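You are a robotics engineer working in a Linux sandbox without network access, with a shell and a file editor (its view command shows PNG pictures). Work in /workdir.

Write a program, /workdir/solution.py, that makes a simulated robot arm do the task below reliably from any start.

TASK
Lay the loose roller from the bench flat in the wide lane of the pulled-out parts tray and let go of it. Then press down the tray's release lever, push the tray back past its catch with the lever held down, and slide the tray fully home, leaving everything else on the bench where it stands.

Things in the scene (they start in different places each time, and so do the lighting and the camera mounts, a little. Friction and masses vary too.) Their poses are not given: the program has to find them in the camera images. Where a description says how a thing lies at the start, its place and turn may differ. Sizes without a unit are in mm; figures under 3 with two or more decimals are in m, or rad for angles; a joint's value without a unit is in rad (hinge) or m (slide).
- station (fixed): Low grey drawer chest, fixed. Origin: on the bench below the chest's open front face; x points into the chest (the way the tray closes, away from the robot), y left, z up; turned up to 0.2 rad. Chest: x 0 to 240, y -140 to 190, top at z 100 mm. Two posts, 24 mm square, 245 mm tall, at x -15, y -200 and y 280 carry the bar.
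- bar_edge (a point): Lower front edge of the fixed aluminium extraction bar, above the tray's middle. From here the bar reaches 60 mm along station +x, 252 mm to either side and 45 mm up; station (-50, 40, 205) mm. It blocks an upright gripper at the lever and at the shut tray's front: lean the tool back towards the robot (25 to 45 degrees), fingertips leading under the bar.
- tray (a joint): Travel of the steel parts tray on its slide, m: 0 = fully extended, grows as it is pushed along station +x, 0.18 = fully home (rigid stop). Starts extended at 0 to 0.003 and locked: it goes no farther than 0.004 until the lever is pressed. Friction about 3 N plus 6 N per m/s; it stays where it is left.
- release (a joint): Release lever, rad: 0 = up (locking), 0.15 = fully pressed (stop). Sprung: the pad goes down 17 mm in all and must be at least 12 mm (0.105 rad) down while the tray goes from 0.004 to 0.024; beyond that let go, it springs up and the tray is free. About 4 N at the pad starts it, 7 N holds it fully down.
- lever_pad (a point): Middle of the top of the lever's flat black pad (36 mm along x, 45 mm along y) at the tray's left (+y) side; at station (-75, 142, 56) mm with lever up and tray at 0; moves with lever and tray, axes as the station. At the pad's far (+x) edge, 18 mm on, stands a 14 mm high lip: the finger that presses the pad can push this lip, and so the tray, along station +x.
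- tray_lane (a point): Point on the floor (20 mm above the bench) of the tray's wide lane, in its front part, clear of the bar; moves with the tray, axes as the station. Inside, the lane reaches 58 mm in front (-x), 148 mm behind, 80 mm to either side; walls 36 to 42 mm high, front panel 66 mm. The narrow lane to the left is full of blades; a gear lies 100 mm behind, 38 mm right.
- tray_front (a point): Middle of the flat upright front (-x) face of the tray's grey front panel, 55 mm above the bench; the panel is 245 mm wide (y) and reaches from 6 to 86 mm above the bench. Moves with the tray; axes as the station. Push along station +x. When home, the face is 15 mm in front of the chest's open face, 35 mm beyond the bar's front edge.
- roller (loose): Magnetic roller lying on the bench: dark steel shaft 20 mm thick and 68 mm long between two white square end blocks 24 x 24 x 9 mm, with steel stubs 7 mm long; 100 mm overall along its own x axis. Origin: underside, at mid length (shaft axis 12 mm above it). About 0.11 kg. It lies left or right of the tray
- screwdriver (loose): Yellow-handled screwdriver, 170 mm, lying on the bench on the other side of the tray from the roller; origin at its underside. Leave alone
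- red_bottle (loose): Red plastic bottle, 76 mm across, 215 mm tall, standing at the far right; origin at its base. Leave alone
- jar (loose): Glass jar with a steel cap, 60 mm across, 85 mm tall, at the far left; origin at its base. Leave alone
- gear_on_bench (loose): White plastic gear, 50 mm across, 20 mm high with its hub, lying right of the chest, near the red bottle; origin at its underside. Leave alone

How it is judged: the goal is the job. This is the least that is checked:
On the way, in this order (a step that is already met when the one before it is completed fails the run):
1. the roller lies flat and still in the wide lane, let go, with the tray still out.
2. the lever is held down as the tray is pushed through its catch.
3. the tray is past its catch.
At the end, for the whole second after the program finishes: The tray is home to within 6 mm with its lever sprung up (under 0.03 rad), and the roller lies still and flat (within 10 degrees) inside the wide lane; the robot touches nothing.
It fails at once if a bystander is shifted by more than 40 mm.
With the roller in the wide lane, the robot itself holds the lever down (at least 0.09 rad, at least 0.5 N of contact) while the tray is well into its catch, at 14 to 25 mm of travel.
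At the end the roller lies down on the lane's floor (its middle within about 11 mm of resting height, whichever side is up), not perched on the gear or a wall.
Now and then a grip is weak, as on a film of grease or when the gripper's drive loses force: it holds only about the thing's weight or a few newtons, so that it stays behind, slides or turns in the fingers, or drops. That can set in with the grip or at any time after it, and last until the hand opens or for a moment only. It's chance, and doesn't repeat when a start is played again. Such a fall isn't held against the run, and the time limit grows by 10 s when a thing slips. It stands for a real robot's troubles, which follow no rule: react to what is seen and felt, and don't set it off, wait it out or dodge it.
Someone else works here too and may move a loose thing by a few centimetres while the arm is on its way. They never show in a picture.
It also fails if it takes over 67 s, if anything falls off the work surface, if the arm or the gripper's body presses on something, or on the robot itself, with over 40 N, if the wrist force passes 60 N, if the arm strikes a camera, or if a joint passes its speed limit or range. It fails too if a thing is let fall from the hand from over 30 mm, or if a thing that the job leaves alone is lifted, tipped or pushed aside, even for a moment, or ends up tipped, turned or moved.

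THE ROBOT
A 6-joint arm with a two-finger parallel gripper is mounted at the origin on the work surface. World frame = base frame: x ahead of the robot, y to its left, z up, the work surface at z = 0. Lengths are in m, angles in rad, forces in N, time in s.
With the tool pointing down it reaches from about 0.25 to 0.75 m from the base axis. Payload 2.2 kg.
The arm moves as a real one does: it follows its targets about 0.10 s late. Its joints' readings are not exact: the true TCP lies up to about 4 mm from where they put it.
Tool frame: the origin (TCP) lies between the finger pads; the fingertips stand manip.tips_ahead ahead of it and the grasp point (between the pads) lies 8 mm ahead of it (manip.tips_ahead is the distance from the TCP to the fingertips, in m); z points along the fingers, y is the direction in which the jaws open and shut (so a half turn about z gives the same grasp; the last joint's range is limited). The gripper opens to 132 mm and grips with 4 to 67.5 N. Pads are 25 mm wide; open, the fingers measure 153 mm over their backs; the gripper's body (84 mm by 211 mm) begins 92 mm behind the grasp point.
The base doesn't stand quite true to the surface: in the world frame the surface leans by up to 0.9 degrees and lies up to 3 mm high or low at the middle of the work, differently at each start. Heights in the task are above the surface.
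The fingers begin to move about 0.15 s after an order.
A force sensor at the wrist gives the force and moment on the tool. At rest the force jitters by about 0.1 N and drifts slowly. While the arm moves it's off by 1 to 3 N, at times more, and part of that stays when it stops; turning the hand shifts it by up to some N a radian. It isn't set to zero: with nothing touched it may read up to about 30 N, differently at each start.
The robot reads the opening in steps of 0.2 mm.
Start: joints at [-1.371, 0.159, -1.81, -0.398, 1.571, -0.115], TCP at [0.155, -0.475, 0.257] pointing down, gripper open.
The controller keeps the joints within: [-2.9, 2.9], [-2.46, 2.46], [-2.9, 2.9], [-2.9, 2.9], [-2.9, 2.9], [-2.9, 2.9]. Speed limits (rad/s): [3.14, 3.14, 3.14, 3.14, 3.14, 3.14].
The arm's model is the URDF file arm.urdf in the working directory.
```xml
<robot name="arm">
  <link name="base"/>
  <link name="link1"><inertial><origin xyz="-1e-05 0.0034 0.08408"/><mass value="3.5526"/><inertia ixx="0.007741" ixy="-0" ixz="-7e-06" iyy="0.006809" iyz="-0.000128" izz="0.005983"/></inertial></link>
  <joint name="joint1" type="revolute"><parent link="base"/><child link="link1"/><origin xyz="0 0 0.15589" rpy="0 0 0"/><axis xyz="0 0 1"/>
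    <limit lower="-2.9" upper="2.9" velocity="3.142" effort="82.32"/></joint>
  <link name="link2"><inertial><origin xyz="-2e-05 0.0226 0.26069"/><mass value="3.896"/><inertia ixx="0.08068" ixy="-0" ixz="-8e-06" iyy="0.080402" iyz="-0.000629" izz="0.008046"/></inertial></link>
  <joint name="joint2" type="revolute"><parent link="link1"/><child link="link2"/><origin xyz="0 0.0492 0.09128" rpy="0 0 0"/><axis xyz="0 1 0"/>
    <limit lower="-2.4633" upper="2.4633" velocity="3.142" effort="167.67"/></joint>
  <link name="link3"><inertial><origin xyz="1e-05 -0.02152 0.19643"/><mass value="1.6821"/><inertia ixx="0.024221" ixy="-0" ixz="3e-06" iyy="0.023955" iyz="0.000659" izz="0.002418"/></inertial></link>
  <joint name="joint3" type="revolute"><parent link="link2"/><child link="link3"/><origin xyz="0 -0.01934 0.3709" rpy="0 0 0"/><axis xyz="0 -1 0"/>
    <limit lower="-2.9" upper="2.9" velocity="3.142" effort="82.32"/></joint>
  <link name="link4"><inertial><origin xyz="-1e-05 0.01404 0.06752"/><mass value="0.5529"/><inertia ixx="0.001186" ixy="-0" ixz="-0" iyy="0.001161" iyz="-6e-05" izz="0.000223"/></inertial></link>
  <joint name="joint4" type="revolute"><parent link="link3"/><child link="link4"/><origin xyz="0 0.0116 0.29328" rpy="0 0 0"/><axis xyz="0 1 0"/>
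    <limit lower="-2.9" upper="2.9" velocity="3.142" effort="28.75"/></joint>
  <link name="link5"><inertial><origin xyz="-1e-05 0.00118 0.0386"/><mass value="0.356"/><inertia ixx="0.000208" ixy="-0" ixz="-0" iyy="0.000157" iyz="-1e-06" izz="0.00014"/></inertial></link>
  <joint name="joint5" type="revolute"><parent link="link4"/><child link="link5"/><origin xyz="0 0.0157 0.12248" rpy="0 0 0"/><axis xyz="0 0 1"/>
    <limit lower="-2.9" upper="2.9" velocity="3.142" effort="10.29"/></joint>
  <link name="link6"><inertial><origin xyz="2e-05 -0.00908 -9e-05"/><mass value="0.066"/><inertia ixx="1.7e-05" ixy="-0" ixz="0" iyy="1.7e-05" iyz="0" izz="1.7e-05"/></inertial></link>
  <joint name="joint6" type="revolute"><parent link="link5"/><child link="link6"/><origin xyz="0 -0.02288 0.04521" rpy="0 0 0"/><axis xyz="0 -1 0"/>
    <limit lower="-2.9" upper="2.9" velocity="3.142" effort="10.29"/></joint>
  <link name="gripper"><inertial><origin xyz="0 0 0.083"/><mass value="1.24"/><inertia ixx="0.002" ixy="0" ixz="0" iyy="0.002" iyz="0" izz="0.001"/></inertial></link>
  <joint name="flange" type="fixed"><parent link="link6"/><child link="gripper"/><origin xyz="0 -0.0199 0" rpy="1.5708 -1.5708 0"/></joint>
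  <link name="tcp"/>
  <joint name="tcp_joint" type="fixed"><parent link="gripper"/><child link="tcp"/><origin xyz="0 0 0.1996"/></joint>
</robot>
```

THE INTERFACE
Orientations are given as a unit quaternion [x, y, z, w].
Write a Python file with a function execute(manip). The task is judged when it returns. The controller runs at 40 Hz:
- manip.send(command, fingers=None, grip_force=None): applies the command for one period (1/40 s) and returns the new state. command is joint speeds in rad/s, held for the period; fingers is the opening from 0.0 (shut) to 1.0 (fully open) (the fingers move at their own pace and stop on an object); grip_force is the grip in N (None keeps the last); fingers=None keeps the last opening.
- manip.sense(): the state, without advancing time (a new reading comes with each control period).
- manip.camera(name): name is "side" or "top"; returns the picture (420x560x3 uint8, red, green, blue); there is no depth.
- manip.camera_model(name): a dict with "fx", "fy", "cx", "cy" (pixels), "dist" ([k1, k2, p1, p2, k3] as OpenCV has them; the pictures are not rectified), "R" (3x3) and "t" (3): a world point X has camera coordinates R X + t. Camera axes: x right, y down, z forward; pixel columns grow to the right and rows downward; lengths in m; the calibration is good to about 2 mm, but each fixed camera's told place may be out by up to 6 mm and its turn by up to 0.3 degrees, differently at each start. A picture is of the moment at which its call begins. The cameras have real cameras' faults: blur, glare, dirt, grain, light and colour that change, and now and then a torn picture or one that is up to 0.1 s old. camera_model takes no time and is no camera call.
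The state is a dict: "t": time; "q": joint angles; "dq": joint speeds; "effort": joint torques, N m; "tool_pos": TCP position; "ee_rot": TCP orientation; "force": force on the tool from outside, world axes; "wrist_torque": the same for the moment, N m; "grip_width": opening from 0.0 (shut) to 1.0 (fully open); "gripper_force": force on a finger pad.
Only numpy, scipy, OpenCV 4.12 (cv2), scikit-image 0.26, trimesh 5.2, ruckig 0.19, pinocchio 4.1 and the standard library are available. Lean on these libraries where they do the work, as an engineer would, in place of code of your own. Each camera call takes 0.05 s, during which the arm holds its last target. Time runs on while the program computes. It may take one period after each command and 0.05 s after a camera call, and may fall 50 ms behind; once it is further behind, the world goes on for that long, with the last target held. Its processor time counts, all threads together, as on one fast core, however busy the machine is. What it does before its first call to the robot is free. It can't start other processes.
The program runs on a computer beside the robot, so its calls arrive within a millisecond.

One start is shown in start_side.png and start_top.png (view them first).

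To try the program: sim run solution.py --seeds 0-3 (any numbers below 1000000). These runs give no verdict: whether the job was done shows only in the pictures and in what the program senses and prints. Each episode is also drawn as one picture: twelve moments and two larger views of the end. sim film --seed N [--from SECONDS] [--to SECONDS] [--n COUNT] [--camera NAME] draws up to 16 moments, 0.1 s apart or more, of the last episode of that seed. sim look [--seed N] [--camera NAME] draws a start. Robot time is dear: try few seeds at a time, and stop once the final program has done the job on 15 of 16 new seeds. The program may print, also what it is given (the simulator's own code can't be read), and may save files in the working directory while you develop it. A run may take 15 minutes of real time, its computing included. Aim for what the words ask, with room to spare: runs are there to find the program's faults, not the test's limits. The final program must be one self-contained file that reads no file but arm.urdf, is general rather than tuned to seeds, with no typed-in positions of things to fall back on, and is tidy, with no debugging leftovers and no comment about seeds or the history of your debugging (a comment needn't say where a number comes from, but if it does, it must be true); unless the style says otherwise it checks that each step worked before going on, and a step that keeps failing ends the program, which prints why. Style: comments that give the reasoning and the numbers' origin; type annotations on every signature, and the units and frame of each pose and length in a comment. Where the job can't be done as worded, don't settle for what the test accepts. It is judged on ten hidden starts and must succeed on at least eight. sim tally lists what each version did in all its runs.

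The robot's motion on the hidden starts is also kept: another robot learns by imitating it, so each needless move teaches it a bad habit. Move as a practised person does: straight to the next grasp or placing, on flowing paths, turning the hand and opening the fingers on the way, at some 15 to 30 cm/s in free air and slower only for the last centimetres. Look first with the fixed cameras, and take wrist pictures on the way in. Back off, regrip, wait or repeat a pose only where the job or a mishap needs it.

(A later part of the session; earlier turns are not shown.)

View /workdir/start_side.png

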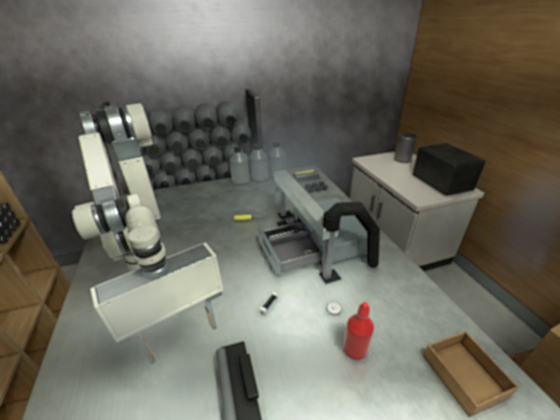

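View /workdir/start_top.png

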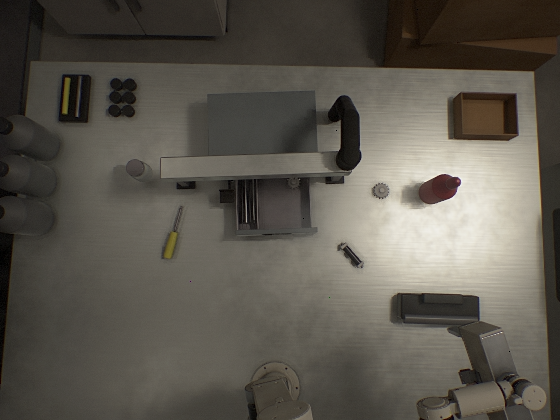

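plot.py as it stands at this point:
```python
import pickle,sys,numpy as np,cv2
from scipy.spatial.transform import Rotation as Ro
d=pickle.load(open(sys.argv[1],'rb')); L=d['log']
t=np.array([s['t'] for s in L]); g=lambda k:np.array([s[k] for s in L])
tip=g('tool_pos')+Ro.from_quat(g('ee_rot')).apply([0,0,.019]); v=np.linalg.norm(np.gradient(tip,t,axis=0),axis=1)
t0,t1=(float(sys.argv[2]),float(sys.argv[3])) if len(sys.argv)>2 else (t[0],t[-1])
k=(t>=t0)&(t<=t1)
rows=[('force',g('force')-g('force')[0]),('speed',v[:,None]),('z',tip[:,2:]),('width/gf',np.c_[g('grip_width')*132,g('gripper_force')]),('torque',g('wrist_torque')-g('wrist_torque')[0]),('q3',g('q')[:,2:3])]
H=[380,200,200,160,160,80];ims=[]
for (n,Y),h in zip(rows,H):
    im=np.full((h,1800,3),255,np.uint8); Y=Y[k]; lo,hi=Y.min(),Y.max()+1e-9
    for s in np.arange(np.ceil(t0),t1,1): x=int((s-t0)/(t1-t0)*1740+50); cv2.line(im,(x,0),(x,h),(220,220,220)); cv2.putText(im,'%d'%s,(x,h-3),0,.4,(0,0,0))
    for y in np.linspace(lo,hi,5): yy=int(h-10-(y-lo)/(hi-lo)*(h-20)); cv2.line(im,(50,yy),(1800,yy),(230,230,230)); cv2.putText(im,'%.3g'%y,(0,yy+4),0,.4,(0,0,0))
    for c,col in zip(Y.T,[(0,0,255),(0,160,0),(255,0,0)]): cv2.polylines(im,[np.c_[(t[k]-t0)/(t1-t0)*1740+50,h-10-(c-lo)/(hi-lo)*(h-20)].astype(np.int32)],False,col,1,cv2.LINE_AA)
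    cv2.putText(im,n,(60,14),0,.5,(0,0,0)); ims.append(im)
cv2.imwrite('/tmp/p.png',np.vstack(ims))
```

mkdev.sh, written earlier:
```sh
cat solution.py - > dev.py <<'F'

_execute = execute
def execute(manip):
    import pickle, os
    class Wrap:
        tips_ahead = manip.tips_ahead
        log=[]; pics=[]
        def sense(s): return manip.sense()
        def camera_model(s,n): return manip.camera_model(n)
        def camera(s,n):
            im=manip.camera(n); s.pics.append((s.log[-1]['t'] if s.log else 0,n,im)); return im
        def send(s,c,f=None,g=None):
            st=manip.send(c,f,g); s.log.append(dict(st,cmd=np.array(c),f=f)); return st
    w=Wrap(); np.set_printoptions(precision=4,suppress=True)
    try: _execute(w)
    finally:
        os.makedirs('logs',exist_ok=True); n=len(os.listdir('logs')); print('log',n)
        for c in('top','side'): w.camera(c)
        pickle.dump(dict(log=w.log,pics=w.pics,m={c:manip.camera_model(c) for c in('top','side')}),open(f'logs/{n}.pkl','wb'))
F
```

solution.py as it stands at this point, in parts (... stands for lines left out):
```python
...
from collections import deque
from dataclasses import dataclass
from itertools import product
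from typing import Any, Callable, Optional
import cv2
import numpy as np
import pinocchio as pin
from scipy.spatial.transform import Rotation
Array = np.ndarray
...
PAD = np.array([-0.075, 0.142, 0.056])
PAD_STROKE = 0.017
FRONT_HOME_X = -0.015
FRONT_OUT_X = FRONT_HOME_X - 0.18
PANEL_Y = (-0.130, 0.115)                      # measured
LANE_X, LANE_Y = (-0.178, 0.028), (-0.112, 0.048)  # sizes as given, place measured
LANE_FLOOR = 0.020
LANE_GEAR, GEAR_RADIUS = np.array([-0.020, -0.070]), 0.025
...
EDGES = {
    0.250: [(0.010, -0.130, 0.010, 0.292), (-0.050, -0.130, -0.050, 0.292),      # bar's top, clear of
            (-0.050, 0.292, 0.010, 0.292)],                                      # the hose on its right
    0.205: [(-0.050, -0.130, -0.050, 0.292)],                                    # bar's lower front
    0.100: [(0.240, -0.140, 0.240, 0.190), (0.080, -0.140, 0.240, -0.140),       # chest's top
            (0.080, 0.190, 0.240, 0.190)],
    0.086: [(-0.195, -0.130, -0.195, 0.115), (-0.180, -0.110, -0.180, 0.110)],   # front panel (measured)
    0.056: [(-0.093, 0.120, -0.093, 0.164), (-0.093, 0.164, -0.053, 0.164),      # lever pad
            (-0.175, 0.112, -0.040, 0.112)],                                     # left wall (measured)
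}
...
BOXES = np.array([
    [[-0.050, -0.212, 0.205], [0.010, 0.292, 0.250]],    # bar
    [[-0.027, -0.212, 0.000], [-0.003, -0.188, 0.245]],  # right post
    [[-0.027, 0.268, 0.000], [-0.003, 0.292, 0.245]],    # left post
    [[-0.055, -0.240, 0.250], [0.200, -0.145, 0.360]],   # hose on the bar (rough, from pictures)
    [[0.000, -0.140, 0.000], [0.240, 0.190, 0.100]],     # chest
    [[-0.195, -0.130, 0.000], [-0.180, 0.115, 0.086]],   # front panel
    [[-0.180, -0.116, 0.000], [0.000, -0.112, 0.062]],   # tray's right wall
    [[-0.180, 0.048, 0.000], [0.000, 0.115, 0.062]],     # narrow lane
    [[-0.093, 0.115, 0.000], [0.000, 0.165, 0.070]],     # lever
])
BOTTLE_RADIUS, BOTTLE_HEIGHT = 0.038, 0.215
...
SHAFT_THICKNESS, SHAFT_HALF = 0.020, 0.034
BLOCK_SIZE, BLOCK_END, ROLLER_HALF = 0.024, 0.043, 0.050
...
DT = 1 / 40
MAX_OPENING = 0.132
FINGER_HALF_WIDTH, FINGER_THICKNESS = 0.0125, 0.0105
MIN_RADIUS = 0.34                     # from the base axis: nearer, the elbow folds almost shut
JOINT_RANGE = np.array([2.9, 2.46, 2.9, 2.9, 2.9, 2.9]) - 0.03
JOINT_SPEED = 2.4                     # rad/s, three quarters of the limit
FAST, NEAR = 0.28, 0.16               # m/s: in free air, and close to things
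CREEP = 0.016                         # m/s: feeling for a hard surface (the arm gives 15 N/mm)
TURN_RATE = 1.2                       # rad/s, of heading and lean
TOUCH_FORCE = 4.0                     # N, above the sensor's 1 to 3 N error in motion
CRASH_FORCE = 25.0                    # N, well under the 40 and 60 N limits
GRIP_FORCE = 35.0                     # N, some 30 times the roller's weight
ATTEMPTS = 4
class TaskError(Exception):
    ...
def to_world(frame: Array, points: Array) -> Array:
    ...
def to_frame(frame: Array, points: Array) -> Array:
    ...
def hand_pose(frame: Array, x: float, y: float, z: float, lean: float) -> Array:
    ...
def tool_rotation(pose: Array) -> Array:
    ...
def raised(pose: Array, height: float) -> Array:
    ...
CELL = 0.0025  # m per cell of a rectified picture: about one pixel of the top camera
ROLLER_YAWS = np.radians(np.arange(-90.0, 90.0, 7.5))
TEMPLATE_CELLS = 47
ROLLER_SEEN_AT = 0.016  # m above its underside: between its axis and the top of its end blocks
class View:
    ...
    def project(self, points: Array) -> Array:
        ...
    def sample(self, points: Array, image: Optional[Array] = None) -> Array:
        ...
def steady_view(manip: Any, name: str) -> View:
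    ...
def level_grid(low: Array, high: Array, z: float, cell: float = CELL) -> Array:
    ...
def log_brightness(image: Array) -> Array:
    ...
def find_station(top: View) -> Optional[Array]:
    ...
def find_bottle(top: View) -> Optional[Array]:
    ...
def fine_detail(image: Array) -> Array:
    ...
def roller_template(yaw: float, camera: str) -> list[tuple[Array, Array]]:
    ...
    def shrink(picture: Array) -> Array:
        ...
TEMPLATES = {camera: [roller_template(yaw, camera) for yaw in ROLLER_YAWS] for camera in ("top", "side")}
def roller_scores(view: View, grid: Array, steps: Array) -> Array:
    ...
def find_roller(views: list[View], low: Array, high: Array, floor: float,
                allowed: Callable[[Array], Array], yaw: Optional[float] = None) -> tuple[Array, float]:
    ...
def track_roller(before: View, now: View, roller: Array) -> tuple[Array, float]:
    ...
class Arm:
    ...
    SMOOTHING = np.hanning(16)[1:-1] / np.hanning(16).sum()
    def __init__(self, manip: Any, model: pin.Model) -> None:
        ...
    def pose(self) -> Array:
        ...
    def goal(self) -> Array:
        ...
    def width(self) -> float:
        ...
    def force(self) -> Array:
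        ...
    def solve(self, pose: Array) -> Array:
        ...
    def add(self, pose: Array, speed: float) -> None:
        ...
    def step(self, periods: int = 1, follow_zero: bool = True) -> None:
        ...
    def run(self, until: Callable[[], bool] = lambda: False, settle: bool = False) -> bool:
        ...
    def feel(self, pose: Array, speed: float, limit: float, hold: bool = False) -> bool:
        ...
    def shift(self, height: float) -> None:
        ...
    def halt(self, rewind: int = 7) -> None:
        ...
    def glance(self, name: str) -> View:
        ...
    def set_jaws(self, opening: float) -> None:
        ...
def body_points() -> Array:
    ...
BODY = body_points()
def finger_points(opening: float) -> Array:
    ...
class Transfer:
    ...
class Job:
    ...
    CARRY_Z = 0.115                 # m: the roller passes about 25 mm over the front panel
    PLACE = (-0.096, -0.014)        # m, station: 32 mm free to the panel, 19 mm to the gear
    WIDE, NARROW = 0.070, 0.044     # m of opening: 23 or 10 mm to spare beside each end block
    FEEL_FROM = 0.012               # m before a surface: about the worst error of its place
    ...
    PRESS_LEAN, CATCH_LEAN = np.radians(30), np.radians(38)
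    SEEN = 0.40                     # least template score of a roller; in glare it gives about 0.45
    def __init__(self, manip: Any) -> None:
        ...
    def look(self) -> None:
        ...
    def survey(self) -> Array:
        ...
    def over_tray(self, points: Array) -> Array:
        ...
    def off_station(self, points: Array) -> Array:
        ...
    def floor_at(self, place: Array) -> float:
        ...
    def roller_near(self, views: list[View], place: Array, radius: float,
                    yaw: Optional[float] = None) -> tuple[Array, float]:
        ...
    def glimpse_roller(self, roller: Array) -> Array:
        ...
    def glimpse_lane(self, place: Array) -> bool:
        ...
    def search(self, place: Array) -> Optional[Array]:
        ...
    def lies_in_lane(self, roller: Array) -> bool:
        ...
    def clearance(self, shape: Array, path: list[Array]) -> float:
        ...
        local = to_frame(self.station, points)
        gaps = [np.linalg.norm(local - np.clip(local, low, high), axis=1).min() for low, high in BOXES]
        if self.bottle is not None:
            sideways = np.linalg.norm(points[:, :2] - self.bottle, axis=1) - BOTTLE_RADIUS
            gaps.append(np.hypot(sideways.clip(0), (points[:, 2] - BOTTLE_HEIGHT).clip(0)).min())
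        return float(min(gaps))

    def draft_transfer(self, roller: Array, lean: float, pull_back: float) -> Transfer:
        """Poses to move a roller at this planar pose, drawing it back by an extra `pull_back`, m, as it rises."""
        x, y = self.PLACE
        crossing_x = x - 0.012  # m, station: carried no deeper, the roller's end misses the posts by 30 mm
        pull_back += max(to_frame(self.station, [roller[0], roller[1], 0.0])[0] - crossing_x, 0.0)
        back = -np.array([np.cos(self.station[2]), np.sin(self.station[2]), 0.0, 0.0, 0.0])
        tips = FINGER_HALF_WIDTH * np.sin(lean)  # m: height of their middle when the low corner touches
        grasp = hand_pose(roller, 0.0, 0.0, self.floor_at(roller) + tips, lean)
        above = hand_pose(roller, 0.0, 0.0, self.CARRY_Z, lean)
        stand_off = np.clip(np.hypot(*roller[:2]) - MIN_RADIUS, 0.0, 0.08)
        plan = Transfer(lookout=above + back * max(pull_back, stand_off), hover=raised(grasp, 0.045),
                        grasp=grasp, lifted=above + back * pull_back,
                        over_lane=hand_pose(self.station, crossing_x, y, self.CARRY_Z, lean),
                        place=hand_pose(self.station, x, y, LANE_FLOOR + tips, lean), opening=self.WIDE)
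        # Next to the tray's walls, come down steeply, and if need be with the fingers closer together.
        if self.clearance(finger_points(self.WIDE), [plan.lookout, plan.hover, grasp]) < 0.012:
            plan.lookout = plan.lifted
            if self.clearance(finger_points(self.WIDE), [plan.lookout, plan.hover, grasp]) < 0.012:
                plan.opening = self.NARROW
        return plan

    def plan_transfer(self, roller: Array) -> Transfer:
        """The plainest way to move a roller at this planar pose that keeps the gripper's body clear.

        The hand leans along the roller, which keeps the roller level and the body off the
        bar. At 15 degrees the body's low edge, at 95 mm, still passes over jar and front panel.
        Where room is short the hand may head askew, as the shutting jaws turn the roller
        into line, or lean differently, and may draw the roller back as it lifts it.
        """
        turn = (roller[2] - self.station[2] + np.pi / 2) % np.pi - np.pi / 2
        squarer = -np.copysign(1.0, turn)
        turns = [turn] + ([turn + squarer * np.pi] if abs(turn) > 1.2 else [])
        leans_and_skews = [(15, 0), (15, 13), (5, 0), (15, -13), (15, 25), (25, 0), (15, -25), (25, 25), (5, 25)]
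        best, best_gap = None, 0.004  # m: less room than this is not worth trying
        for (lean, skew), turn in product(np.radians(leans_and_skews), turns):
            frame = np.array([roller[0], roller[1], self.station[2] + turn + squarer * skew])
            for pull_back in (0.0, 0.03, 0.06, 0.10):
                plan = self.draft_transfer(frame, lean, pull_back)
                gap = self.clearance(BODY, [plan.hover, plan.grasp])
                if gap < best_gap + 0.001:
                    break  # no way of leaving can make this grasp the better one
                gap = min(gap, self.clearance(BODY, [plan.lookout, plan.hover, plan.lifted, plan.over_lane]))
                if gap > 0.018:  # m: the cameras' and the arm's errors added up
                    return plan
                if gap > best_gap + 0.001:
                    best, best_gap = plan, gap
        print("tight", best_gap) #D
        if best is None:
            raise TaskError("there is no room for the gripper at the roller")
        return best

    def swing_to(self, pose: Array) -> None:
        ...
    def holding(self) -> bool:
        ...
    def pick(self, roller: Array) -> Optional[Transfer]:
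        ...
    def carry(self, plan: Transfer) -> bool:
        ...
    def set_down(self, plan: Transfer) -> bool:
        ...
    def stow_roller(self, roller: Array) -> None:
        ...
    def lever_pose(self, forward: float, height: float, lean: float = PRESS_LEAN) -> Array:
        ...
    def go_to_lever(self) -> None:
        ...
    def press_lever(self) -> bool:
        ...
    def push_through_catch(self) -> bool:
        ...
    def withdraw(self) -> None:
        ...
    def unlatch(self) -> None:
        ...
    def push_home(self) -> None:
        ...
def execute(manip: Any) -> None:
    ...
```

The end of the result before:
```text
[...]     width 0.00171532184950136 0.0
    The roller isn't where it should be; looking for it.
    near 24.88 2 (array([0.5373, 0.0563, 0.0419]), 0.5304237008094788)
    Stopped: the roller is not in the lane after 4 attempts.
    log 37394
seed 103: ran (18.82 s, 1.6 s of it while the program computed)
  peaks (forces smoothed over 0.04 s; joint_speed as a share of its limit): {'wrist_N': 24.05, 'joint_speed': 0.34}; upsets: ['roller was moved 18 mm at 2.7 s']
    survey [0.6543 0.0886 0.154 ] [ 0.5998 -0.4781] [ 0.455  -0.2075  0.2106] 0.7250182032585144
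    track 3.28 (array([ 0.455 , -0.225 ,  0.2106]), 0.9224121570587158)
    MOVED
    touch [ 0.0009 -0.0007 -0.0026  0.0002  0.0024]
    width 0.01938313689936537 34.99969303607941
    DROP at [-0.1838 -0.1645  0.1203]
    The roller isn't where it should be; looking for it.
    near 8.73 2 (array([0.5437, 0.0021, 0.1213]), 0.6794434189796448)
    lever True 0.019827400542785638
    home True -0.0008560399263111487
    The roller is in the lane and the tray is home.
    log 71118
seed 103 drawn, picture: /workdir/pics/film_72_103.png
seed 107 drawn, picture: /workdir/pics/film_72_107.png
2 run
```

```bash
cd /workdir; python3 - <<'E'
import pickle,cv2,numpy as np
o=[]
for n,ks,c in[('37394',(7,10,13,16),(.55,.04)),('71118',(7,10),(.55,.03))]:
    d=pickle.load(open(f'logs/{n}.pkl','rb')); import solution as S
    for k in ks:
        p=d['pics'][k]; u=S.View(p[1],p[2],d['m'][p[1]]).project(np.array([*c,.04])); o.append(cv2.resize(cv2.getRectSubPix(p[2],(120,100),tuple(u.tolist())),None,fx=5,fy=5,interpolation=cv2.INTER_CUBIC))
cv2.imwrite('/tmp/a.png',np.vstack([np.hstack(o[:3]),np.hstack(o[3:])])[...,::-1])
E
python3 plot.py logs/37394.pkl 7 20
```

View /tmp/a.png

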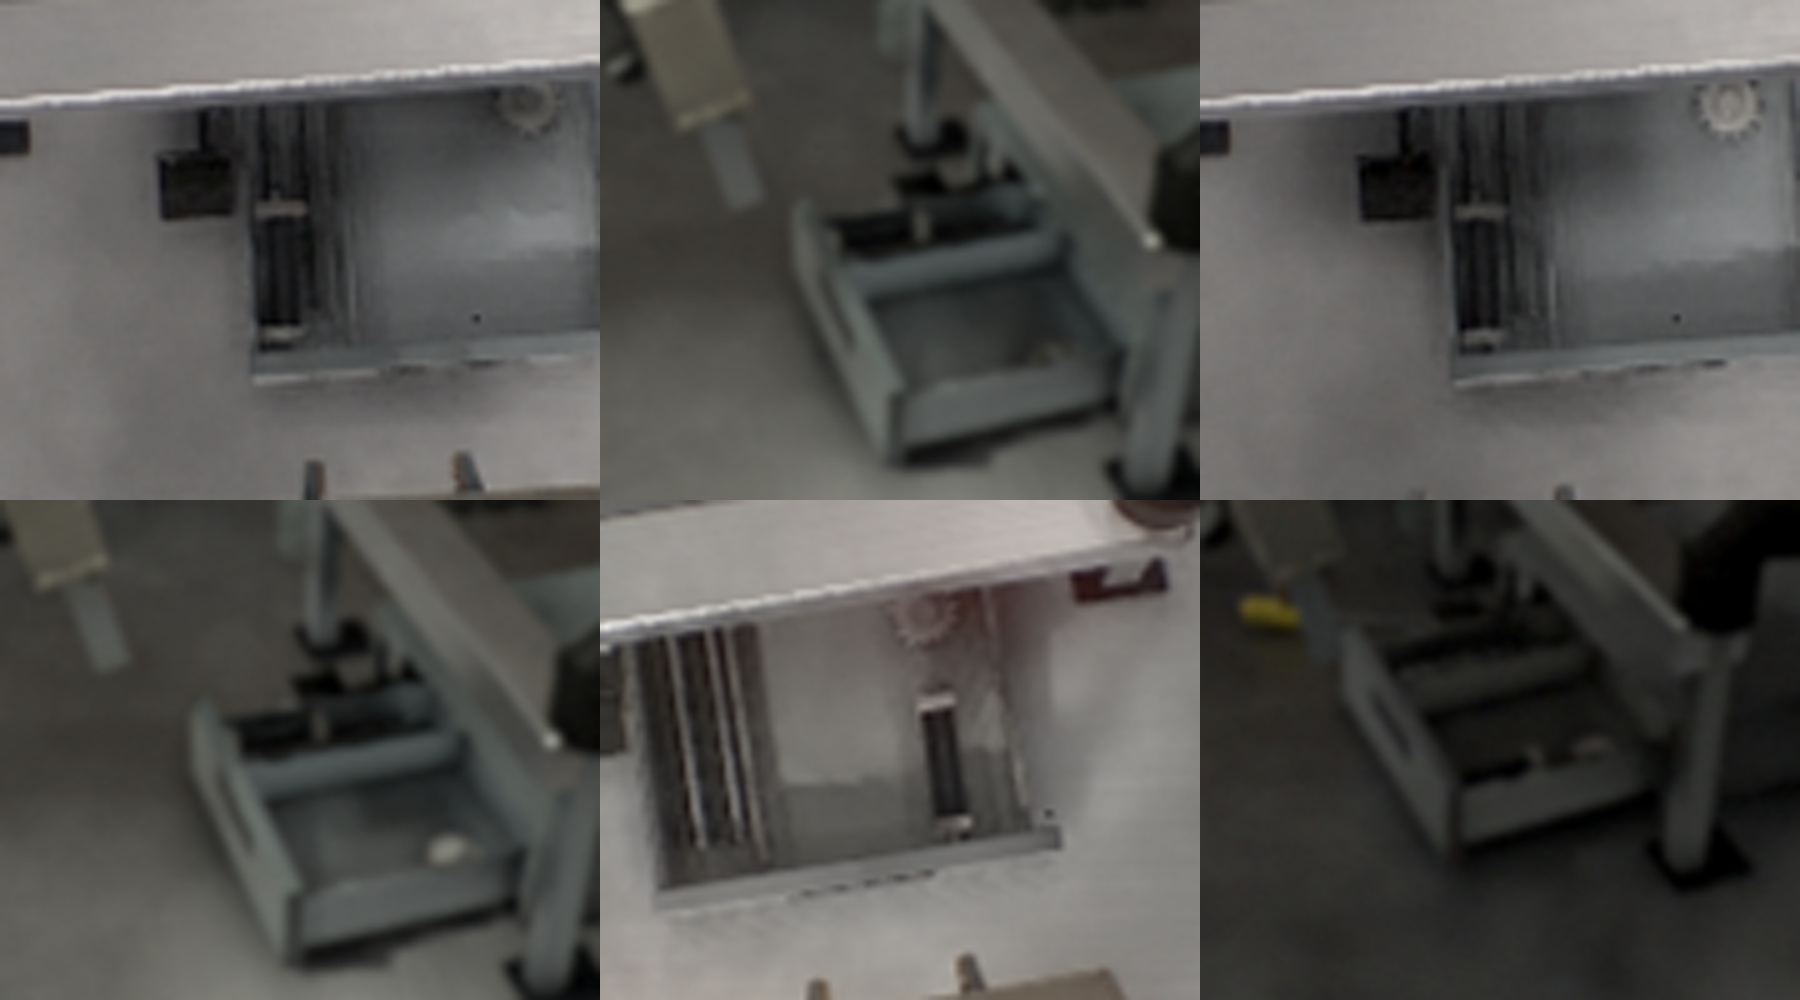

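```bash
cd /workdir; python3 - <<'E'
s=open('solution.py').read()
def rep(a,b):
    global s
    assert s.count(a)==1,a
    s=s.replace(a,b)
def between(a,b,new):
    global s
    i=s.index(a); j=s.index(b,i); s=s[:i]+new+s[j:]
between("    def draft_transfer(","        # Next to the tray's walls",'''    def draft_transfer(self, roller: Array, lean: float, pull_back: float, side_step: float) -> Transfer:
        """Poses to move a roller at this planar pose with the hand at this lean.

        The hand comes from, and leaves to, a point `pull_back` further from the bar and
        `side_step` further out from the tray than it otherwise would, both in m.
        """
        place_x, place_y = self.PLACE
        crossing_x = place_x - 0.012  # m, station: the carried roller's end misses the posts by 30 mm
        x, y, _ = to_frame(self.station, [roller[0], roller[1], 0.0])
        lifted_x, lifted_y = min(x, crossing_x) - pull_back, y + np.copysign(side_step, y)
        lookout_x = min(lifted_x, x - np.clip(np.hypot(*roller[:2]) - MIN_RADIUS, 0.0, 0.08))
        lookout, lifted = (np.array([*to_world(self.station, [at, lifted_y, self.CARRY_Z]), roller[2], lean])
                           for at in (lookout_x, lifted_x))
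        tips = FINGER_HALF_WIDTH * np.sin(lean)  # m: height of their middle when the low corner touches
        grasp = hand_pose(roller, 0.0, 0.0, self.floor_at(roller) + tips, lean)
        plan = Transfer(lookout=lookout, hover=raised(grasp, 0.045), grasp=grasp, lifted=lifted,
                        over_lane=hand_pose(self.station, crossing_x, place_y, self.CARRY_Z, lean),
                        place=hand_pose(self.station, place_x, place_y, LANE_FLOOR + tips, lean),
                        opening=self.WIDE)
''')
rep("""for pull_back in (0.0, 0.03, 0.06, 0.10):
                plan = self.draft_transfer(frame, lean, pull_back)""","""for pull_back, side_step in ((0, 0), (0.03, 0), (0.06, 0), (0.10, 0), (0.06, 0.05), (0.11, 0.05)):
                plan = self.draft_transfer(frame, lean, pull_back, side_step)""")
rep("and may draw the roller back as it lifts it.","and may draw the roller back or aside as it lifts it.")
open('solution.py','w').write(s)
E
OMP_NUM_THREADS=1 python3 kin.py | tail -8; cp solution.py solution_dbg.py; sed -i '/#D$/d' solution.py; sed -i 's/cat solution.py/cat solution_dbg.py/' mkdev.sh; cat solution.py; awk 'length>120' solution.py
```

```text
83 [ 0.602 -0.055 -0.195] [ 0.553 -0.369  0.004] [ 0.013 -0.318  0.   ] there is no room for the gripper at the roller 3 [1.371 0.159 1.811 0.397 1.571 0.115 0.    0.467 0.144 0.415 0.499 0.287 0.386 1.418]
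141 [ 0.588  0.117 -0.102] [0.506 0.342 1.174] [-0.105  0.215  0.   ] there is no room for the gripper at the roller 3 [1.371 0.159 1.811 0.397 1.571 0.115 0.    0.467 0.144 0.415 0.499 0.392 0.29  1.418]
roller [-0.264 -0.146  0.   ] 0.48257007520684325 5 0.012983957331818046
220 [ 0.644 -0.027  0.198] [0.545 0.357 1.044] [-0.022  0.396  0.   ] there is no room for the gripper at the roller 5 [1.371 0.159 1.811 0.397 1.571 0.115 0.    0.467 0.144 0.415 0.499 0.406 0.304 1.418]
249 [ 0.68  -0.074  0.112] [ 0.573 -0.305  1.167] [-0.133 -0.218  0.   ]  3 [1.371 1.039 2.439 2.168 1.833 2.156 1.691 0.36  0.089 0.243 0.145 0.01  0.021 0.015]
max [1.377 1.083 2.786 2.57  1.992 2.537 1.972] min body-base, body-forearm, j4-base, j4z, gap, bottle [0.2   0.085 0.145 0.14  0.01  0.02  0.013] [0.273 0.093 0.199 0.142 0.024 0.196 0.015]
"""Lay the roller in the parts tray, unlatch the tray and slide it home.

The fixed cameras place things to about a centimetre. That is enough sideways;
every height and every end stop is found by touch with the wrist force sensor.

Units are m, rad, N and s throughout. Frames:
  world    the robot's base frame.
  station  origin on the bench below the chest's open face, x into the chest, z up.
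A "planar pose" is (x, y, yaw) in the world frame.
A "hand pose" is (x, y, z, yaw, lean) in the world frame: the point midway between the
fingertips, the heading (the jaws open across it), and the lean of the tool from upright,
fingertips leading along the heading.
"""
from collections import deque
from dataclasses import dataclass
from itertools import product
from typing import Any, Callable, Optional

import cv2
import numpy as np
import pinocchio as pin
from scipy.spatial.transform import Rotation

Array = np.ndarray
cv2.setNumThreads(1)  # All threads' time is charged, so more of them gain nothing.

# ---- Station (m, station frame, tray out). From the task text, except where marked
# ---- "measured": read off top pictures rectified into this frame.
PAD = np.array([-0.075, 0.142, 0.056])
PAD_STROKE = 0.017
FRONT_HOME_X = -0.015
FRONT_OUT_X = FRONT_HOME_X - 0.18
PANEL_Y = (-0.130, 0.115)                      # measured
LANE_X, LANE_Y = (-0.178, 0.028), (-0.112, 0.048)  # sizes as given, place measured
LANE_FLOOR = 0.020
LANE_GEAR, GEAR_RADIUS = np.array([-0.020, -0.070]), 0.025

# Level edges that the top camera sees: height -> [(x0, y0, x1, y1)], each along x or along y.
EDGES = {
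    0.250: [(0.010, -0.130, 0.010, 0.292), (-0.050, -0.130, -0.050, 0.292),      # bar's top, clear of
            (-0.050, 0.292, 0.010, 0.292)],                                      # the hose on its right
    0.205: [(-0.050, -0.130, -0.050, 0.292)],                                    # bar's lower front
    0.100: [(0.240, -0.140, 0.240, 0.190), (0.080, -0.140, 0.240, -0.140),       # chest's top
            (0.080, 0.190, 0.240, 0.190)],
    0.086: [(-0.195, -0.130, -0.195, 0.115), (-0.180, -0.110, -0.180, 0.110)],   # front panel (measured)
    0.056: [(-0.093, 0.120, -0.093, 0.164), (-0.093, 0.164, -0.053, 0.164),      # lever pad
            (-0.175, 0.112, -0.040, 0.112)],                                     # left wall (measured)
}

# What the hand has to clear, as (low corner, high corner); the tray's parts are measured.
BOXES = np.array([
    [[-0.050, -0.212, 0.205], [0.010, 0.292, 0.250]],    # bar
    [[-0.027, -0.212, 0.000], [-0.003, -0.188, 0.245]],  # right post
    [[-0.027, 0.268, 0.000], [-0.003, 0.292, 0.245]],    # left post
    [[-0.055, -0.240, 0.250], [0.200, -0.145, 0.360]],   # hose on the bar (rough, from pictures)
    [[0.000, -0.140, 0.000], [0.240, 0.190, 0.100]],     # chest
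    [[-0.195, -0.130, 0.000], [-0.180, 0.115, 0.086]],   # front panel
    [[-0.180, -0.116, 0.000], [0.000, -0.112, 0.062]],   # tray's right wall
    [[-0.180, 0.048, 0.000], [0.000, 0.115, 0.062]],     # narrow lane
    [[-0.093, 0.115, 0.000], [0.000, 0.165, 0.070]],     # lever
])
BOTTLE_RADIUS, BOTTLE_HEIGHT = 0.038, 0.215

# ---- Roller (m)
SHAFT_THICKNESS, SHAFT_HALF = 0.020, 0.034
BLOCK_SIZE, BLOCK_END, ROLLER_HALF = 0.024, 0.043, 0.050

# ---- Robot
DT = 1 / 40
MAX_OPENING = 0.132
FINGER_HALF_WIDTH, FINGER_THICKNESS = 0.0125, 0.0105
MIN_RADIUS = 0.34                     # from the base axis: nearer, the elbow folds almost shut
JOINT_RANGE = np.array([2.9, 2.46, 2.9, 2.9, 2.9, 2.9]) - 0.03
JOINT_SPEED = 2.4                     # rad/s, three quarters of the limit
FAST, NEAR = 0.28, 0.16               # m/s: in free air, and close to things
CREEP = 0.016                         # m/s: feeling for a hard surface (the arm gives 15 N/mm)
TURN_RATE = 1.2                       # rad/s, of heading and lean
TOUCH_FORCE = 4.0                     # N, above the sensor's 1 to 3 N error in motion
CRASH_FORCE = 25.0                    # N, well under the 40 and 60 N limits
GRIP_FORCE = 35.0                     # N, some 30 times the roller's weight

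ATTEMPTS = 4


class TaskError(Exception):
    """A step cannot be done; the message says why."""


def to_world(frame: Array, points: Array) -> Array:
    """Carry points (..., 3), m, from the frame at planar pose `frame` into the world."""
    turn = Rotation.from_euler("z", frame[2]).as_matrix()
    return np.asarray(points) @ turn.T + [frame[0], frame[1], 0.0]


def to_frame(frame: Array, points: Array) -> Array:
    """Carry world points (..., 3), m, into the frame at planar pose `frame`."""
    turn = Rotation.from_euler("z", frame[2]).as_matrix()
    return (np.asarray(points) - [frame[0], frame[1], 0.0]) @ turn


def hand_pose(frame: Array, x: float, y: float, z: float, lean: float) -> Array:
    """Hand pose heading along x of planar pose `frame`, tips at (x, y, z), m, in that frame."""
    return np.array([*to_world(frame, [x, y, z]), frame[2], lean])


def tool_rotation(pose: Array) -> Array:
    """World rotation matrix of the tool frame at a hand pose."""
    return Rotation.from_euler("ZYX", [pose[3], -pose[4], np.pi]).as_matrix()


def raised(pose: Array, height: float) -> Array:
    """The hand pose moved up by `height`, m."""
    return pose + [0.0, 0.0, height, 0.0, 0.0]


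# ======================================================================== vision

CELL = 0.0025  # m per cell of a rectified picture: about one pixel of the top camera
ROLLER_YAWS = np.radians(np.arange(-90.0, 90.0, 7.5))
TEMPLATE_CELLS = 47
ROLLER_SEEN_AT = 0.016  # m above its underside: between its axis and the top of its end blocks


@dataclass
class View:
    """A picture with its camera model."""
    name: str
    image: Array
    model: dict

    def project(self, points: Array) -> Array:
        """Pixel (column, row) of world points (..., 3), m.

        Written out because cv2.projectPoints also builds Jacobians, too slow for dense grids.
        """
        m = self.model
        cam = points @ np.asarray(m["R"]).T + m["t"]
        x, y = cam[..., 0] / cam[..., 2], cam[..., 1] / cam[..., 2]
        k1, k2, p1, p2, k3 = m["dist"]
        r2 = x * x + y * y
        radial = 1 + r2 * (k1 + r2 * (k2 + r2 * k3))
        u = m["fx"] * (x * radial + 2 * p1 * x * y + p2 * (r2 + 2 * x * x)) + m["cx"]
        v = m["fy"] * (y * radial + p1 * (r2 + 2 * y * y) + 2 * p2 * x * y) + m["cy"]
        return np.stack([u, v], axis=-1).astype(np.float32)

    def sample(self, points: Array, image: Optional[Array] = None) -> Array:
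        """Values of the picture (or of `image`, derived from it) at world points (n, m, 3), m."""
        return cv2.remap(self.image if image is None else image, self.project(points), None,
                         cv2.INTER_CUBIC, borderMode=cv2.BORDER_REPLICATE)


def steady_view(manip: Any, name: str) -> View:
    """Median of three pictures of a still scene, which drops a torn one and calms the grain."""
    a, b, c = (manip.camera(name) for _ in range(3))
    median = np.maximum(np.minimum(a, b), np.minimum(np.maximum(a, b), c))
    return View(name, median, manip.camera_model(name))


def level_grid(low: Array, high: Array, z: float, cell: float = CELL) -> Array:
    """World points (rows along x, columns along y, 3), m, between two (x, y) corners at height z."""
    x, y = np.meshgrid(np.arange(low[0], high[0], cell), np.arange(low[1], high[1], cell),
                       indexing="ij")
    return np.stack([x, y, np.full_like(x, z)], axis=-1)


def log_brightness(image: Array) -> Array:
    """Log of the brightest channel: contrast then doesn't depend on the light, nor is yellow dark."""
    return np.log(np.maximum.reduce([image[..., c] for c in range(3)]).astype(np.float32) + 15)


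def find_station(top: View) -> Optional[Array]:
    """Planar pose of the station: where its edges best explain the top picture's gradients.

    For each yaw the picture is rectified along the station's axes at each edge's height,
    so that all places are scored at once by adding up shifted slices.
    """
    piece = 17  # cells: averaging the signed gradient over 42 mm of edge cancels grain and texture
    low, high = np.array([0.26, -0.55]), np.array([1.04, 0.65])  # m: bench in front of the robot
    before, after = np.array([-0.20, -0.15]), np.array([0.25, 0.30])  # m: the edges' extent
    grey = log_brightness(top.image)
    planes = {z: top.sample(level_grid(low, high, z), grey) for z in EDGES}
    shape = np.array(next(iter(planes.values())).shape)
    rows, columns = shape - np.round((after - before) / CELL).astype(int)
    middle = low + shape / 2 * CELL
    best, pose, typical = 0.0, None, 0.0
    for yaw in np.arange(-0.21, 0.211, 0.014):
        turn = cv2.getRotationMatrix2D(tuple(shape[::-1] / 2), -np.degrees(yaw), 1.0)
        scores = np.zeros((rows, columns), np.float32)
        for z, edges in EDGES.items():
            plane = cv2.warpAffine(planes[z], turn, shape[::-1], borderMode=cv2.BORDER_REPLICATE)
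            # The root keeps one strong stray edge from outvoting several faint true ones.
            along_y = np.sqrt(np.abs(cv2.blur(cv2.Sobel(plane, -1, 0, 1), (piece, 1))))
            along_x = np.sqrt(np.abs(cv2.blur(cv2.Sobel(plane, -1, 1, 0), (1, piece))))
            for x0, y0, x1, y1 in edges:
                count = round((x1 - x0 + y1 - y0) / (piece * CELL))
                for centre in np.linspace((x0, y0), (x1, y1), 2 * count + 1)[1::2]:
                    i, j = np.round((centre - before) / CELL).astype(int)
                    scores += (along_y if x0 == x1 else along_x)[i:i + rows, j:j + columns]
        if scores.max() > best:
            offset = (np.array(np.unravel_index(scores.argmax(), scores.shape)) - shape / 2) * CELL - before
            origin = to_world(np.array([*middle, yaw]), [*offset, 0.0])
            best, pose, typical = scores.max(), np.array([*origin[:2], yaw]), np.median(scores)
    return pose if best > 2.4 * typical else None


def find_bottle(top: View) -> Optional[Array]:
    """World (x, y), m, of the red bottle: the reddest patch right of the robot, at half its height."""
    grid = level_grid(np.array([0.3, -0.65]), np.array([0.8, 0.0]), BOTTLE_HEIGHT / 2, 0.005)
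    red, green, blue = np.moveaxis(top.sample(grid).astype(np.float32), -1, 0)
    redness = (red - green - np.abs(green - blue)) / (red + 20)  # brown and yellow score low
    redness = cv2.GaussianBlur(redness - np.median(redness), (0, 0), 5)
    if redness.max() < 0.06:
        return None
    return grid[redness > 0.6 * redness.max(), :2].mean(axis=0)


def fine_detail(image: Array) -> Array:
    """The picture without its shading: only detail about the size of the roller's parts stays."""
    return image - cv2.GaussianBlur(image, (0, 0), 2.7)


def roller_template(yaw: float, camera: str) -> list[tuple[Array, Array]]:
    """(pattern, window) for each half of a roller at world `yaw`, as rectified from `camera`."""
    ticks = (np.arange(4 * TEMPLATE_CELLS) - 2 * TEMPLATE_CELLS + 0.5) * CELL / 4
    x, y = np.meshgrid(ticks, ticks, indexing="ij")
    along = x * np.cos(yaw) + y * np.sin(yaw)
    reach, across = np.abs(along), np.abs(y * np.cos(yaw) - x * np.sin(yaw))

    def shrink(picture: Array) -> Array:
        return cv2.resize(picture.astype(np.float32), (TEMPLATE_CELLS,) * 2, interpolation=cv2.INTER_AREA)

    shaft = (reach < SHAFT_HALF) & (across < SHAFT_THICKNESS / 2)
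    blocks = (reach >= SHAFT_HALF) & (reach < BLOCK_END) & (across < BLOCK_SIZE / 2)
    stubs = (reach >= BLOCK_END) & (reach < ROLLER_HALF) & (across < 0.004)
    # The side camera is blurred and looks obliquely along y, which smears things that way.
    blur_y, blur_x, width = (0.6, 0.6, 0.020) if camera == "top" else (2.6, 1.4, 0.036)
    pattern = shrink(0.7 * blocks - 1.0 * shaft - 0.5 * stubs)
    pattern = fine_detail(cv2.GaussianBlur(pattern, (0, 0), blur_y, sigmaY=blur_x))
    halves = []
    for half in (along > 0, along < 0):
        window = shrink((reach < ROLLER_HALF + 0.004) & (across < width) & half)
        window /= window.sum()
        halves.append((pattern * window / np.sqrt((pattern ** 2 * window).sum()), window))
    return halves


TEMPLATES = {camera: [roller_template(yaw, camera) for yaw in ROLLER_YAWS] for camera in ("top", "side")}


def roller_scores(view: View, grid: Array, steps: Array) -> Array:
    """Normalised correlation with the roller, (yaw, row, column), on a level grid (world, m).

    `steps` picks the yaws from ROLLER_YAWS. The worse half counts, so both end blocks must show. The opening wipes out the
    thin highlight along the shaft.
    """
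    detail = fine_detail(cv2.morphologyEx(log_brightness(view.sample(grid)), cv2.MORPH_OPEN,
                                          np.ones((3, 3), np.uint8)))
    energy = detail ** 2 + 0.02 ** 2  # the floor keeps bare bench from matching
    return np.array([np.minimum(*(cv2.filter2D(detail, -1, pattern) / np.sqrt(cv2.filter2D(energy, -1, window))
                                  for pattern, window in TEMPLATES[view.name][k])) for k in steps])


def find_roller(views: list[View], low: Array, high: Array, floor: float,
                allowed: Callable[[Array], Array], yaw: Optional[float] = None) -> tuple[Array, float]:
    """Planar pose (yaw modulo pi) of the best match for the roller, and its score.

    The first view places the roller; any other gives a second opinion. The search
    covers the world (x, y) box `low`..`high`, m, where `allowed(world points)` holds, for a
    roller lying at height `floor`, m. Given a world `yaw`, it tries only 30 degrees either
    way, which is quick enough to do on the move.
    """
    margin = TEMPLATE_CELLS // 2 * CELL
    grid = level_grid(low - margin, high + margin, floor + ROLLER_SEEN_AT)
    pitch = ROLLER_YAWS[1] - ROLLER_YAWS[0]
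    steps = np.arange(len(ROLLER_YAWS))
    if yaw is not None:
        steps = (round((yaw - ROLLER_YAWS[0]) / pitch) + np.arange(-4, 5)) % len(ROLLER_YAWS)
< truncated lines 284-617 >
...te([np.linspace(a, b, 3 + int(np.linalg.norm((b - a)[:3]) / 0.025))
                                for a, b in zip(path, path[1:])])
        points = np.concatenate([shape @ tool_rotation(pose).T + pose[:3] for pose in poses])
        local = to_frame(self.station, points)
        gaps = [np.linalg.norm(local - np.clip(local, low, high), axis=1).min() for low, high in BOXES]
        if self.bottle is not None:
            sideways = np.linalg.norm(points[:, :2] - self.bottle, axis=1) - BOTTLE_RADIUS
            gaps.append(np.hypot(sideways.clip(0), (points[:, 2] - BOTTLE_HEIGHT).clip(0)).min())
        return float(min(gaps))

    def draft_transfer(self, roller: Array, lean: float, pull_back: float, side_step: float) -> Transfer:
        """Poses to move a roller at this planar pose with the hand at this lean.

        The hand comes from, and leaves to, a point `pull_back` further from the bar and
        `side_step` further out from the tray than it otherwise would, both in m.
        """
        place_x, place_y = self.PLACE
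        crossing_x = place_x - 0.012  # m, station: the carried roller's end misses the posts by 30 mm
        x, y, _ = to_frame(self.station, [roller[0], roller[1], 0.0])
        lifted_x, lifted_y = min(x, crossing_x) - pull_back, y + np.copysign(side_step, y)
        lookout_x = min(lifted_x, x - np.clip(np.hypot(*roller[:2]) - MIN_RADIUS, 0.0, 0.08))
        lookout, lifted = (np.array([*to_world(self.station, [at, lifted_y, self.CARRY_Z]), roller[2], lean])
                           for at in (lookout_x, lifted_x))
        tips = FINGER_HALF_WIDTH * np.sin(lean)  # m: height of their middle when the low corner touches
        grasp = hand_pose(roller, 0.0, 0.0, self.floor_at(roller) + tips, lean)
        plan = Transfer(lookout=lookout, hover=raised(grasp, 0.045), grasp=grasp, lifted=lifted,
                        over_lane=hand_pose(self.station, crossing_x, place_y, self.CARRY_Z, lean),
                        place=hand_pose(self.station, place_x, place_y, LANE_FLOOR + tips, lean),
                        opening=self.WIDE)
        # Next to the tray's walls, come down steeply, and if need be with the fingers closer together.
        if self.clearance(finger_points(self.WIDE), [plan.lookout, plan.hover, grasp]) < 0.012:
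            plan.lookout = plan.lifted
            if self.clearance(finger_points(self.WIDE), [plan.lookout, plan.hover, grasp]) < 0.012:
                plan.opening = self.NARROW
        return plan

    def plan_transfer(self, roller: Array) -> Transfer:
        """The plainest way to move a roller at this planar pose that keeps the gripper's body clear.

        The hand leans along the roller, which keeps the roller level and the body off the
        bar. At 15 degrees the body's low edge, at 95 mm, still passes over jar and front panel.
        Where room is short the hand may head askew, as the shutting jaws turn the roller
        into line, or lean differently, and may draw the roller back or aside as it lifts it.
        """
        turn = (roller[2] - self.station[2] + np.pi / 2) % np.pi - np.pi / 2
        squarer = -np.copysign(1.0, turn)
        turns = [turn] + ([turn + squarer * np.pi] if abs(turn) > 1.2 else [])
        leans_and_skews = [(15, 0), (15, 13), (5, 0), (15, -13), (15, 25), (25, 0), (15, -25), (25, 25), (5, 25)]
        best, best_gap = None, 0.004  # m: less room than this is not worth trying
        for (lean, skew), turn in product(np.radians(leans_and_skews), turns):
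            frame = np.array([roller[0], roller[1], self.station[2] + turn + squarer * skew])
            for pull_back, side_step in ((0, 0), (0.03, 0), (0.06, 0), (0.10, 0), (0.06, 0.05), (0.11, 0.05)):
                plan = self.draft_transfer(frame, lean, pull_back, side_step)
                gap = self.clearance(BODY, [plan.hover, plan.grasp])
                if gap < best_gap + 0.001:
                    break  # no way of leaving can make this grasp the better one
                gap = min(gap, self.clearance(BODY, [plan.lookout, plan.hover, plan.lifted, plan.over_lane]))
                if gap > 0.018:  # m: the cameras' and the arm's errors added up
                    return plan
                if gap > best_gap + 0.001:
                    best, best_gap = plan, gap
        if best is None:
            raise TaskError("there is no room for the gripper at the roller")
        return best

    def swing_to(self, pose: Array) -> None:
        """Queue a fast move to a hand pose: straight, or bowed out where that would pass near the base."""
        line = np.linspace(self.arm.goal, pose, 9)[1:]
        radii = np.hypot(line[:, 0], line[:, 1])
        bow = np.sin(np.linspace(0, np.pi, 9)[1:])
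        line[:, :2] *= (1 + bow * max(MIN_RADIUS - radii[bow > 0.5].min(), 0.0) / radii)[:, None]
        for waypoint in line:
            self.arm.add(waypoint, FAST)

    # ---- the roller

    def holding(self) -> bool:
        """Whether the shut jaws are held apart by the roller."""
        return self.arm.width > 0.6 * SHAFT_THICKNESS

    def pick(self, roller: Array) -> Optional[Transfer]:
        """Grip the roller last seen at this planar pose; return the plan, or None after a miss."""
        arm = self.arm
        plan = self.plan_transfer(roller)
        arm.opening, arm.grip_force = plan.opening, GRIP_FORCE
        self.swing_to(plan.lookout)
        # A roller that has fallen onto the tray may lie on top of a wall: feel for it all the way down.
        perched = self.floor_at(roller) > 0
        if not perched:
            arm.add(plan.hover, NEAR)
            # Someone may move the roller meanwhile, so look again just before the hand hides it.
            arm.run(until=lambda: np.linalg.norm(arm.pose[:3] - plan.grasp[:3]) < 0.14)
            seen = self.glimpse_roller(roller)
            if np.linalg.norm(seen[:2] - roller[:2]) > 0.004:
                plan = self.plan_transfer(seen)
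                arm.opening = plan.opening
                arm.ahead.clear()
                arm.add(plan.hover, NEAR)
            arm.add(raised(plan.grasp, BLOCK_SIZE + 0.006), NEAR)
        arm.run()
        # Slow enough from here that a finger may land on the roller without harm.
        arm.add(raised(plan.grasp, self.FEEL_FROM), 0.04)
        arm.feel(raised(plan.grasp, -self.FEEL_FROM), CREEP, TOUCH_FORCE)
        if arm.pose[2] - plan.grasp[2] > self.FEEL_FROM + 0.003 and not perched:
            return None
        arm.add(raised(arm.goal, 0.003), NEAR)  # so that the tips don't scrape as they shut
        arm.set_jaws(0.0)
        # Anything but the shaft's thickness means a miss, or a grip on an end block, far off centre.
        if abs(arm.width - SHAFT_THICKNESS) < 0.0025:
            return plan
        arm.set_jaws(plan.opening)
        return None

    def carry(self, plan: Transfer) -> bool:
        """Take the gripped roller to just above the lane's floor; False if it was lost on the way."""
        arm = self.arm
        arm.add(raised(plan.hover, max(arm.goal[2] - plan.grasp[2], 0.0)), NEAR)
        arm.add(plan.lifted, FAST)
        arm.add(plan.over_lane, FAST)
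        arm.add(raised(plan.place, self.FEEL_FROM + 0.002), NEAR)
        lost = arm.run(until=lambda: not self.holding())
        arm.ahead.clear()
        return not lost

    def set_down(self, plan: Transfer) -> bool:
        """Lower the roller until it is felt on the floor and let go; False if it slipped out first."""
        arm = self.arm
        below = raised(plan.place, -self.FEEL_FROM)
        touched = arm.feel(below, CREEP, TOUCH_FORCE)
        if touched and arm.pose[2] - plan.place[2] > 0.008:
            # Too early: the roller has turned in the fingers. In a light grip the floor turns it back.
            arm.grip_force = 6.0
            touched = arm.feel(below, CREEP, 2 * TOUCH_FORCE)
        if not touched or arm.pose[2] - plan.place[2] > 0.025:
            raise TaskError("the lane's floor is not where the cameras put it")
        still_held = self.holding()
        # The floor shows how high or low the bench lies here, which holds for the lever too.
        self.aim[2] = PAD[2] + np.clip(arm.pose[2] - plan.place[2], -0.005, 0.005)
        arm.set_jaws(self.NARROW)
        return still_held

    def stow_roller(self, roller: Array) -> None:
        """Get the roller from this planar pose into the lane; ends on the way down to the lever."""
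        for _ in range(ATTEMPTS):
            plan = self.pick(roller)
            laid = plan is not None and self.carry(plan) and self.set_down(plan)
            if laid:
                self.go_to_lever()
                if self.glimpse_lane(plan.place):
                    return
            print("The roller isn't where it should be; looking for it.")
            roller = self.search(plan.place if laid else self.arm.pose)
            if roller is None and not laid:
                raise TaskError("the roller is out of sight")
            # If it was felt on the lane's floor and shows nowhere else, glare is hiding it there.
            if roller is None or self.lies_in_lane(roller):
                self.go_to_lever()
                return
        raise TaskError(f"the roller is not in the lane after {ATTEMPTS} attempts")

    # ---- the tray

    def lever_pose(self, forward: float, height: float, lean: float = PRESS_LEAN) -> Array:
        """Hand pose with the tips' low corner `forward` of the aim and `height` above the raised pad, m."""
        middle = self.aim + FINGER_HALF_WIDTH * np.array([np.cos(lean), 0.0, np.sin(lean)])
        return hand_pose(self.station, *(middle + [forward, 0.0, height]), lean)

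    def go_to_lever(self) -> None:
        """Rise, cross the tray's walls while shutting the fingers, and start down towards the pad."""
        arm = self.arm
        arm.add(raised(arm.goal, max(0.100 - arm.goal[2], 0.0)), NEAR)
        arm.run()
        arm.opening, arm.grip_force = 0.0, GRIP_FORCE
        arm.add(self.lever_pose(-0.01, 0.042), FAST)
        arm.add(self.lever_pose(0.0, self.FEEL_FROM + 0.006), NEAR)
        arm.run()

    def press_lever(self) -> bool:
        """Press the pad down to its stop. After a miss, correct the aim and return False."""
        # 12 N is the spring's 7 N plus more than the sensor's error: only a hard stop gives it.
        stopped = self.arm.feel(self.lever_pose(0.0, -PAD_STROKE - self.FEEL_FROM), 0.035, 12.0, hold=True)
        depth = self.lever_pose(0.0, 0.0)[2] - self.arm.pose[2]
        if not stopped:                 # off the pad's front or outer edge
            self.aim += [0.008, -0.008, 0.0]
        elif depth < PAD_STROKE / 3:    # on the tray's wall
            self.aim += [-0.006, 0.008, 0.0]
        else:
            return True
        return False

    def push_through_catch(self) -> bool:
        """Push the tray with the pad held down; False if it jams or the finger leaves the pad."""
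        arm = self.arm
        start = arm.goal
        forward = np.array([np.cos(self.station[2]), np.sin(self.station[2]), 0.0])
        # The catch ends at 24 mm; the rest allows for the finger sliding up to the lip first.
        arm.add(start + self.lever_pose(0.046, 0.0, self.CATCH_LEAN) - self.lever_pose(0.0, 0.0), 0.07)
        end_z = arm.goal[2]
        arm.ahead.extend([arm.goal] * 5)
        while arm.ahead:
            arm.step(follow_zero=False)
            press = arm.force[2]
            if -arm.force @ forward > 18.0 or abs(arm.goal[2] - end_z) > 0.007:
                arm.halt()
                self.aim[0] += max((arm.goal - start)[:3] @ forward - 0.005, 0.0)  # the pad went along
                return False
            # Give way vertically, 0.05 mm per N and period, to keep the press between 12 and 18 N.
            arm.shift(0.00005 * (press - np.clip(press, 12.0, 18.0)))
        return True

    def withdraw(self) -> None:
        """Queue 50 mm back along the fingers' own line, which keeps the body off the bar."""
        pose = self.arm.goal
        pose[:3] -= 0.05 * tool_rotation(pose)[:, 2]
        self.arm.add(pose, NEAR)

    def unlatch(self) -> None:
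        """From above the pad, take the tray past its catch and start lifting off the lever."""
        for _ in range(ATTEMPTS):
            done = self.press_lever() and self.push_through_catch()
            # Straight up first: drawing back on the rising pad would drag the tray out again.
            self.arm.add(raised(self.arm.goal, PAD_STROKE), NEAR)
            self.withdraw()
            if done:
                return
            self.go_to_lever()
        self.arm.run(settle=True)
        raise TaskError("the tray won't pass its catch")

    def push_home(self) -> None:
        """Swing over the front panel, push the tray until it stops, and let go of it."""
        arm = self.arm
        y, z = np.mean(PANEL_Y) + 0.03, 0.048  # m, station: near the panel's middle, on the lever's side
        # The tool is nearer upright at first, as a leaning wrist would crowd the robot's base.
        first, last = np.radians(20), np.radians(40)
        before = FRONT_OUT_X + 0.002  # m, station: the tray is at least 24 mm in by now
        home = FRONT_HOME_X - FINGER_HALF_WIDTH * np.cos(last)
        arm.add(hand_pose(self.station, -0.11, 0.125, 0.118, np.radians(28)), FAST)
        arm.add(hand_pose(self.station, before, y + 0.03, 0.118, first), FAST)
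        arm.add(hand_pose(self.station, before, y, z, first), NEAR)
        arm.run()
        arm.add(hand_pose(self.station, before + 0.04, y, z, first), 0.08)  # meet the panel gently
        arm.add(hand_pose(self.station, home - 0.024, y, z, last), 0.14)
        arm.run()
        arm.add(hand_pose(self.station, home - 0.008, y, z, last), 0.035)
        tolerance = 0.018  # m: the cameras' and the arm's errors added up
        for _ in range(2):
            # The sensor's zero takes up the sliding friction, so only a stop gives this force.
            stopped = arm.feel(hand_pose(self.station, home + 0.025, y, z, last), CREEP, 6.0)
            short = home - to_frame(self.station, arm.pose[:3])[0]
            if short < 0.008 or not stopped:  # a stop felt before the creep is tried once more
                break
        self.withdraw()
        arm.run(settle=True)
        if not stopped or short > tolerance:
            raise TaskError(f"the tray's stop was not felt where home should be ({short * 1000:.0f} mm short)")


def execute(manip: Any) -> None:
    """Do the task; if a step keeps failing, stop and say why."""
    job = Job(manip)
    try:
        job.stow_roller(job.survey())
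        job.unlatch()
        job.push_home()
    except TaskError as error:
        print(f"Stopped: {error}.")
    else:
        print("The roller is in the lane and the tray is home.")
    `steps` picks the yaws from ROLLER_YAWS. The worse half counts, so both end blocks must show. The opening wipes out the
```

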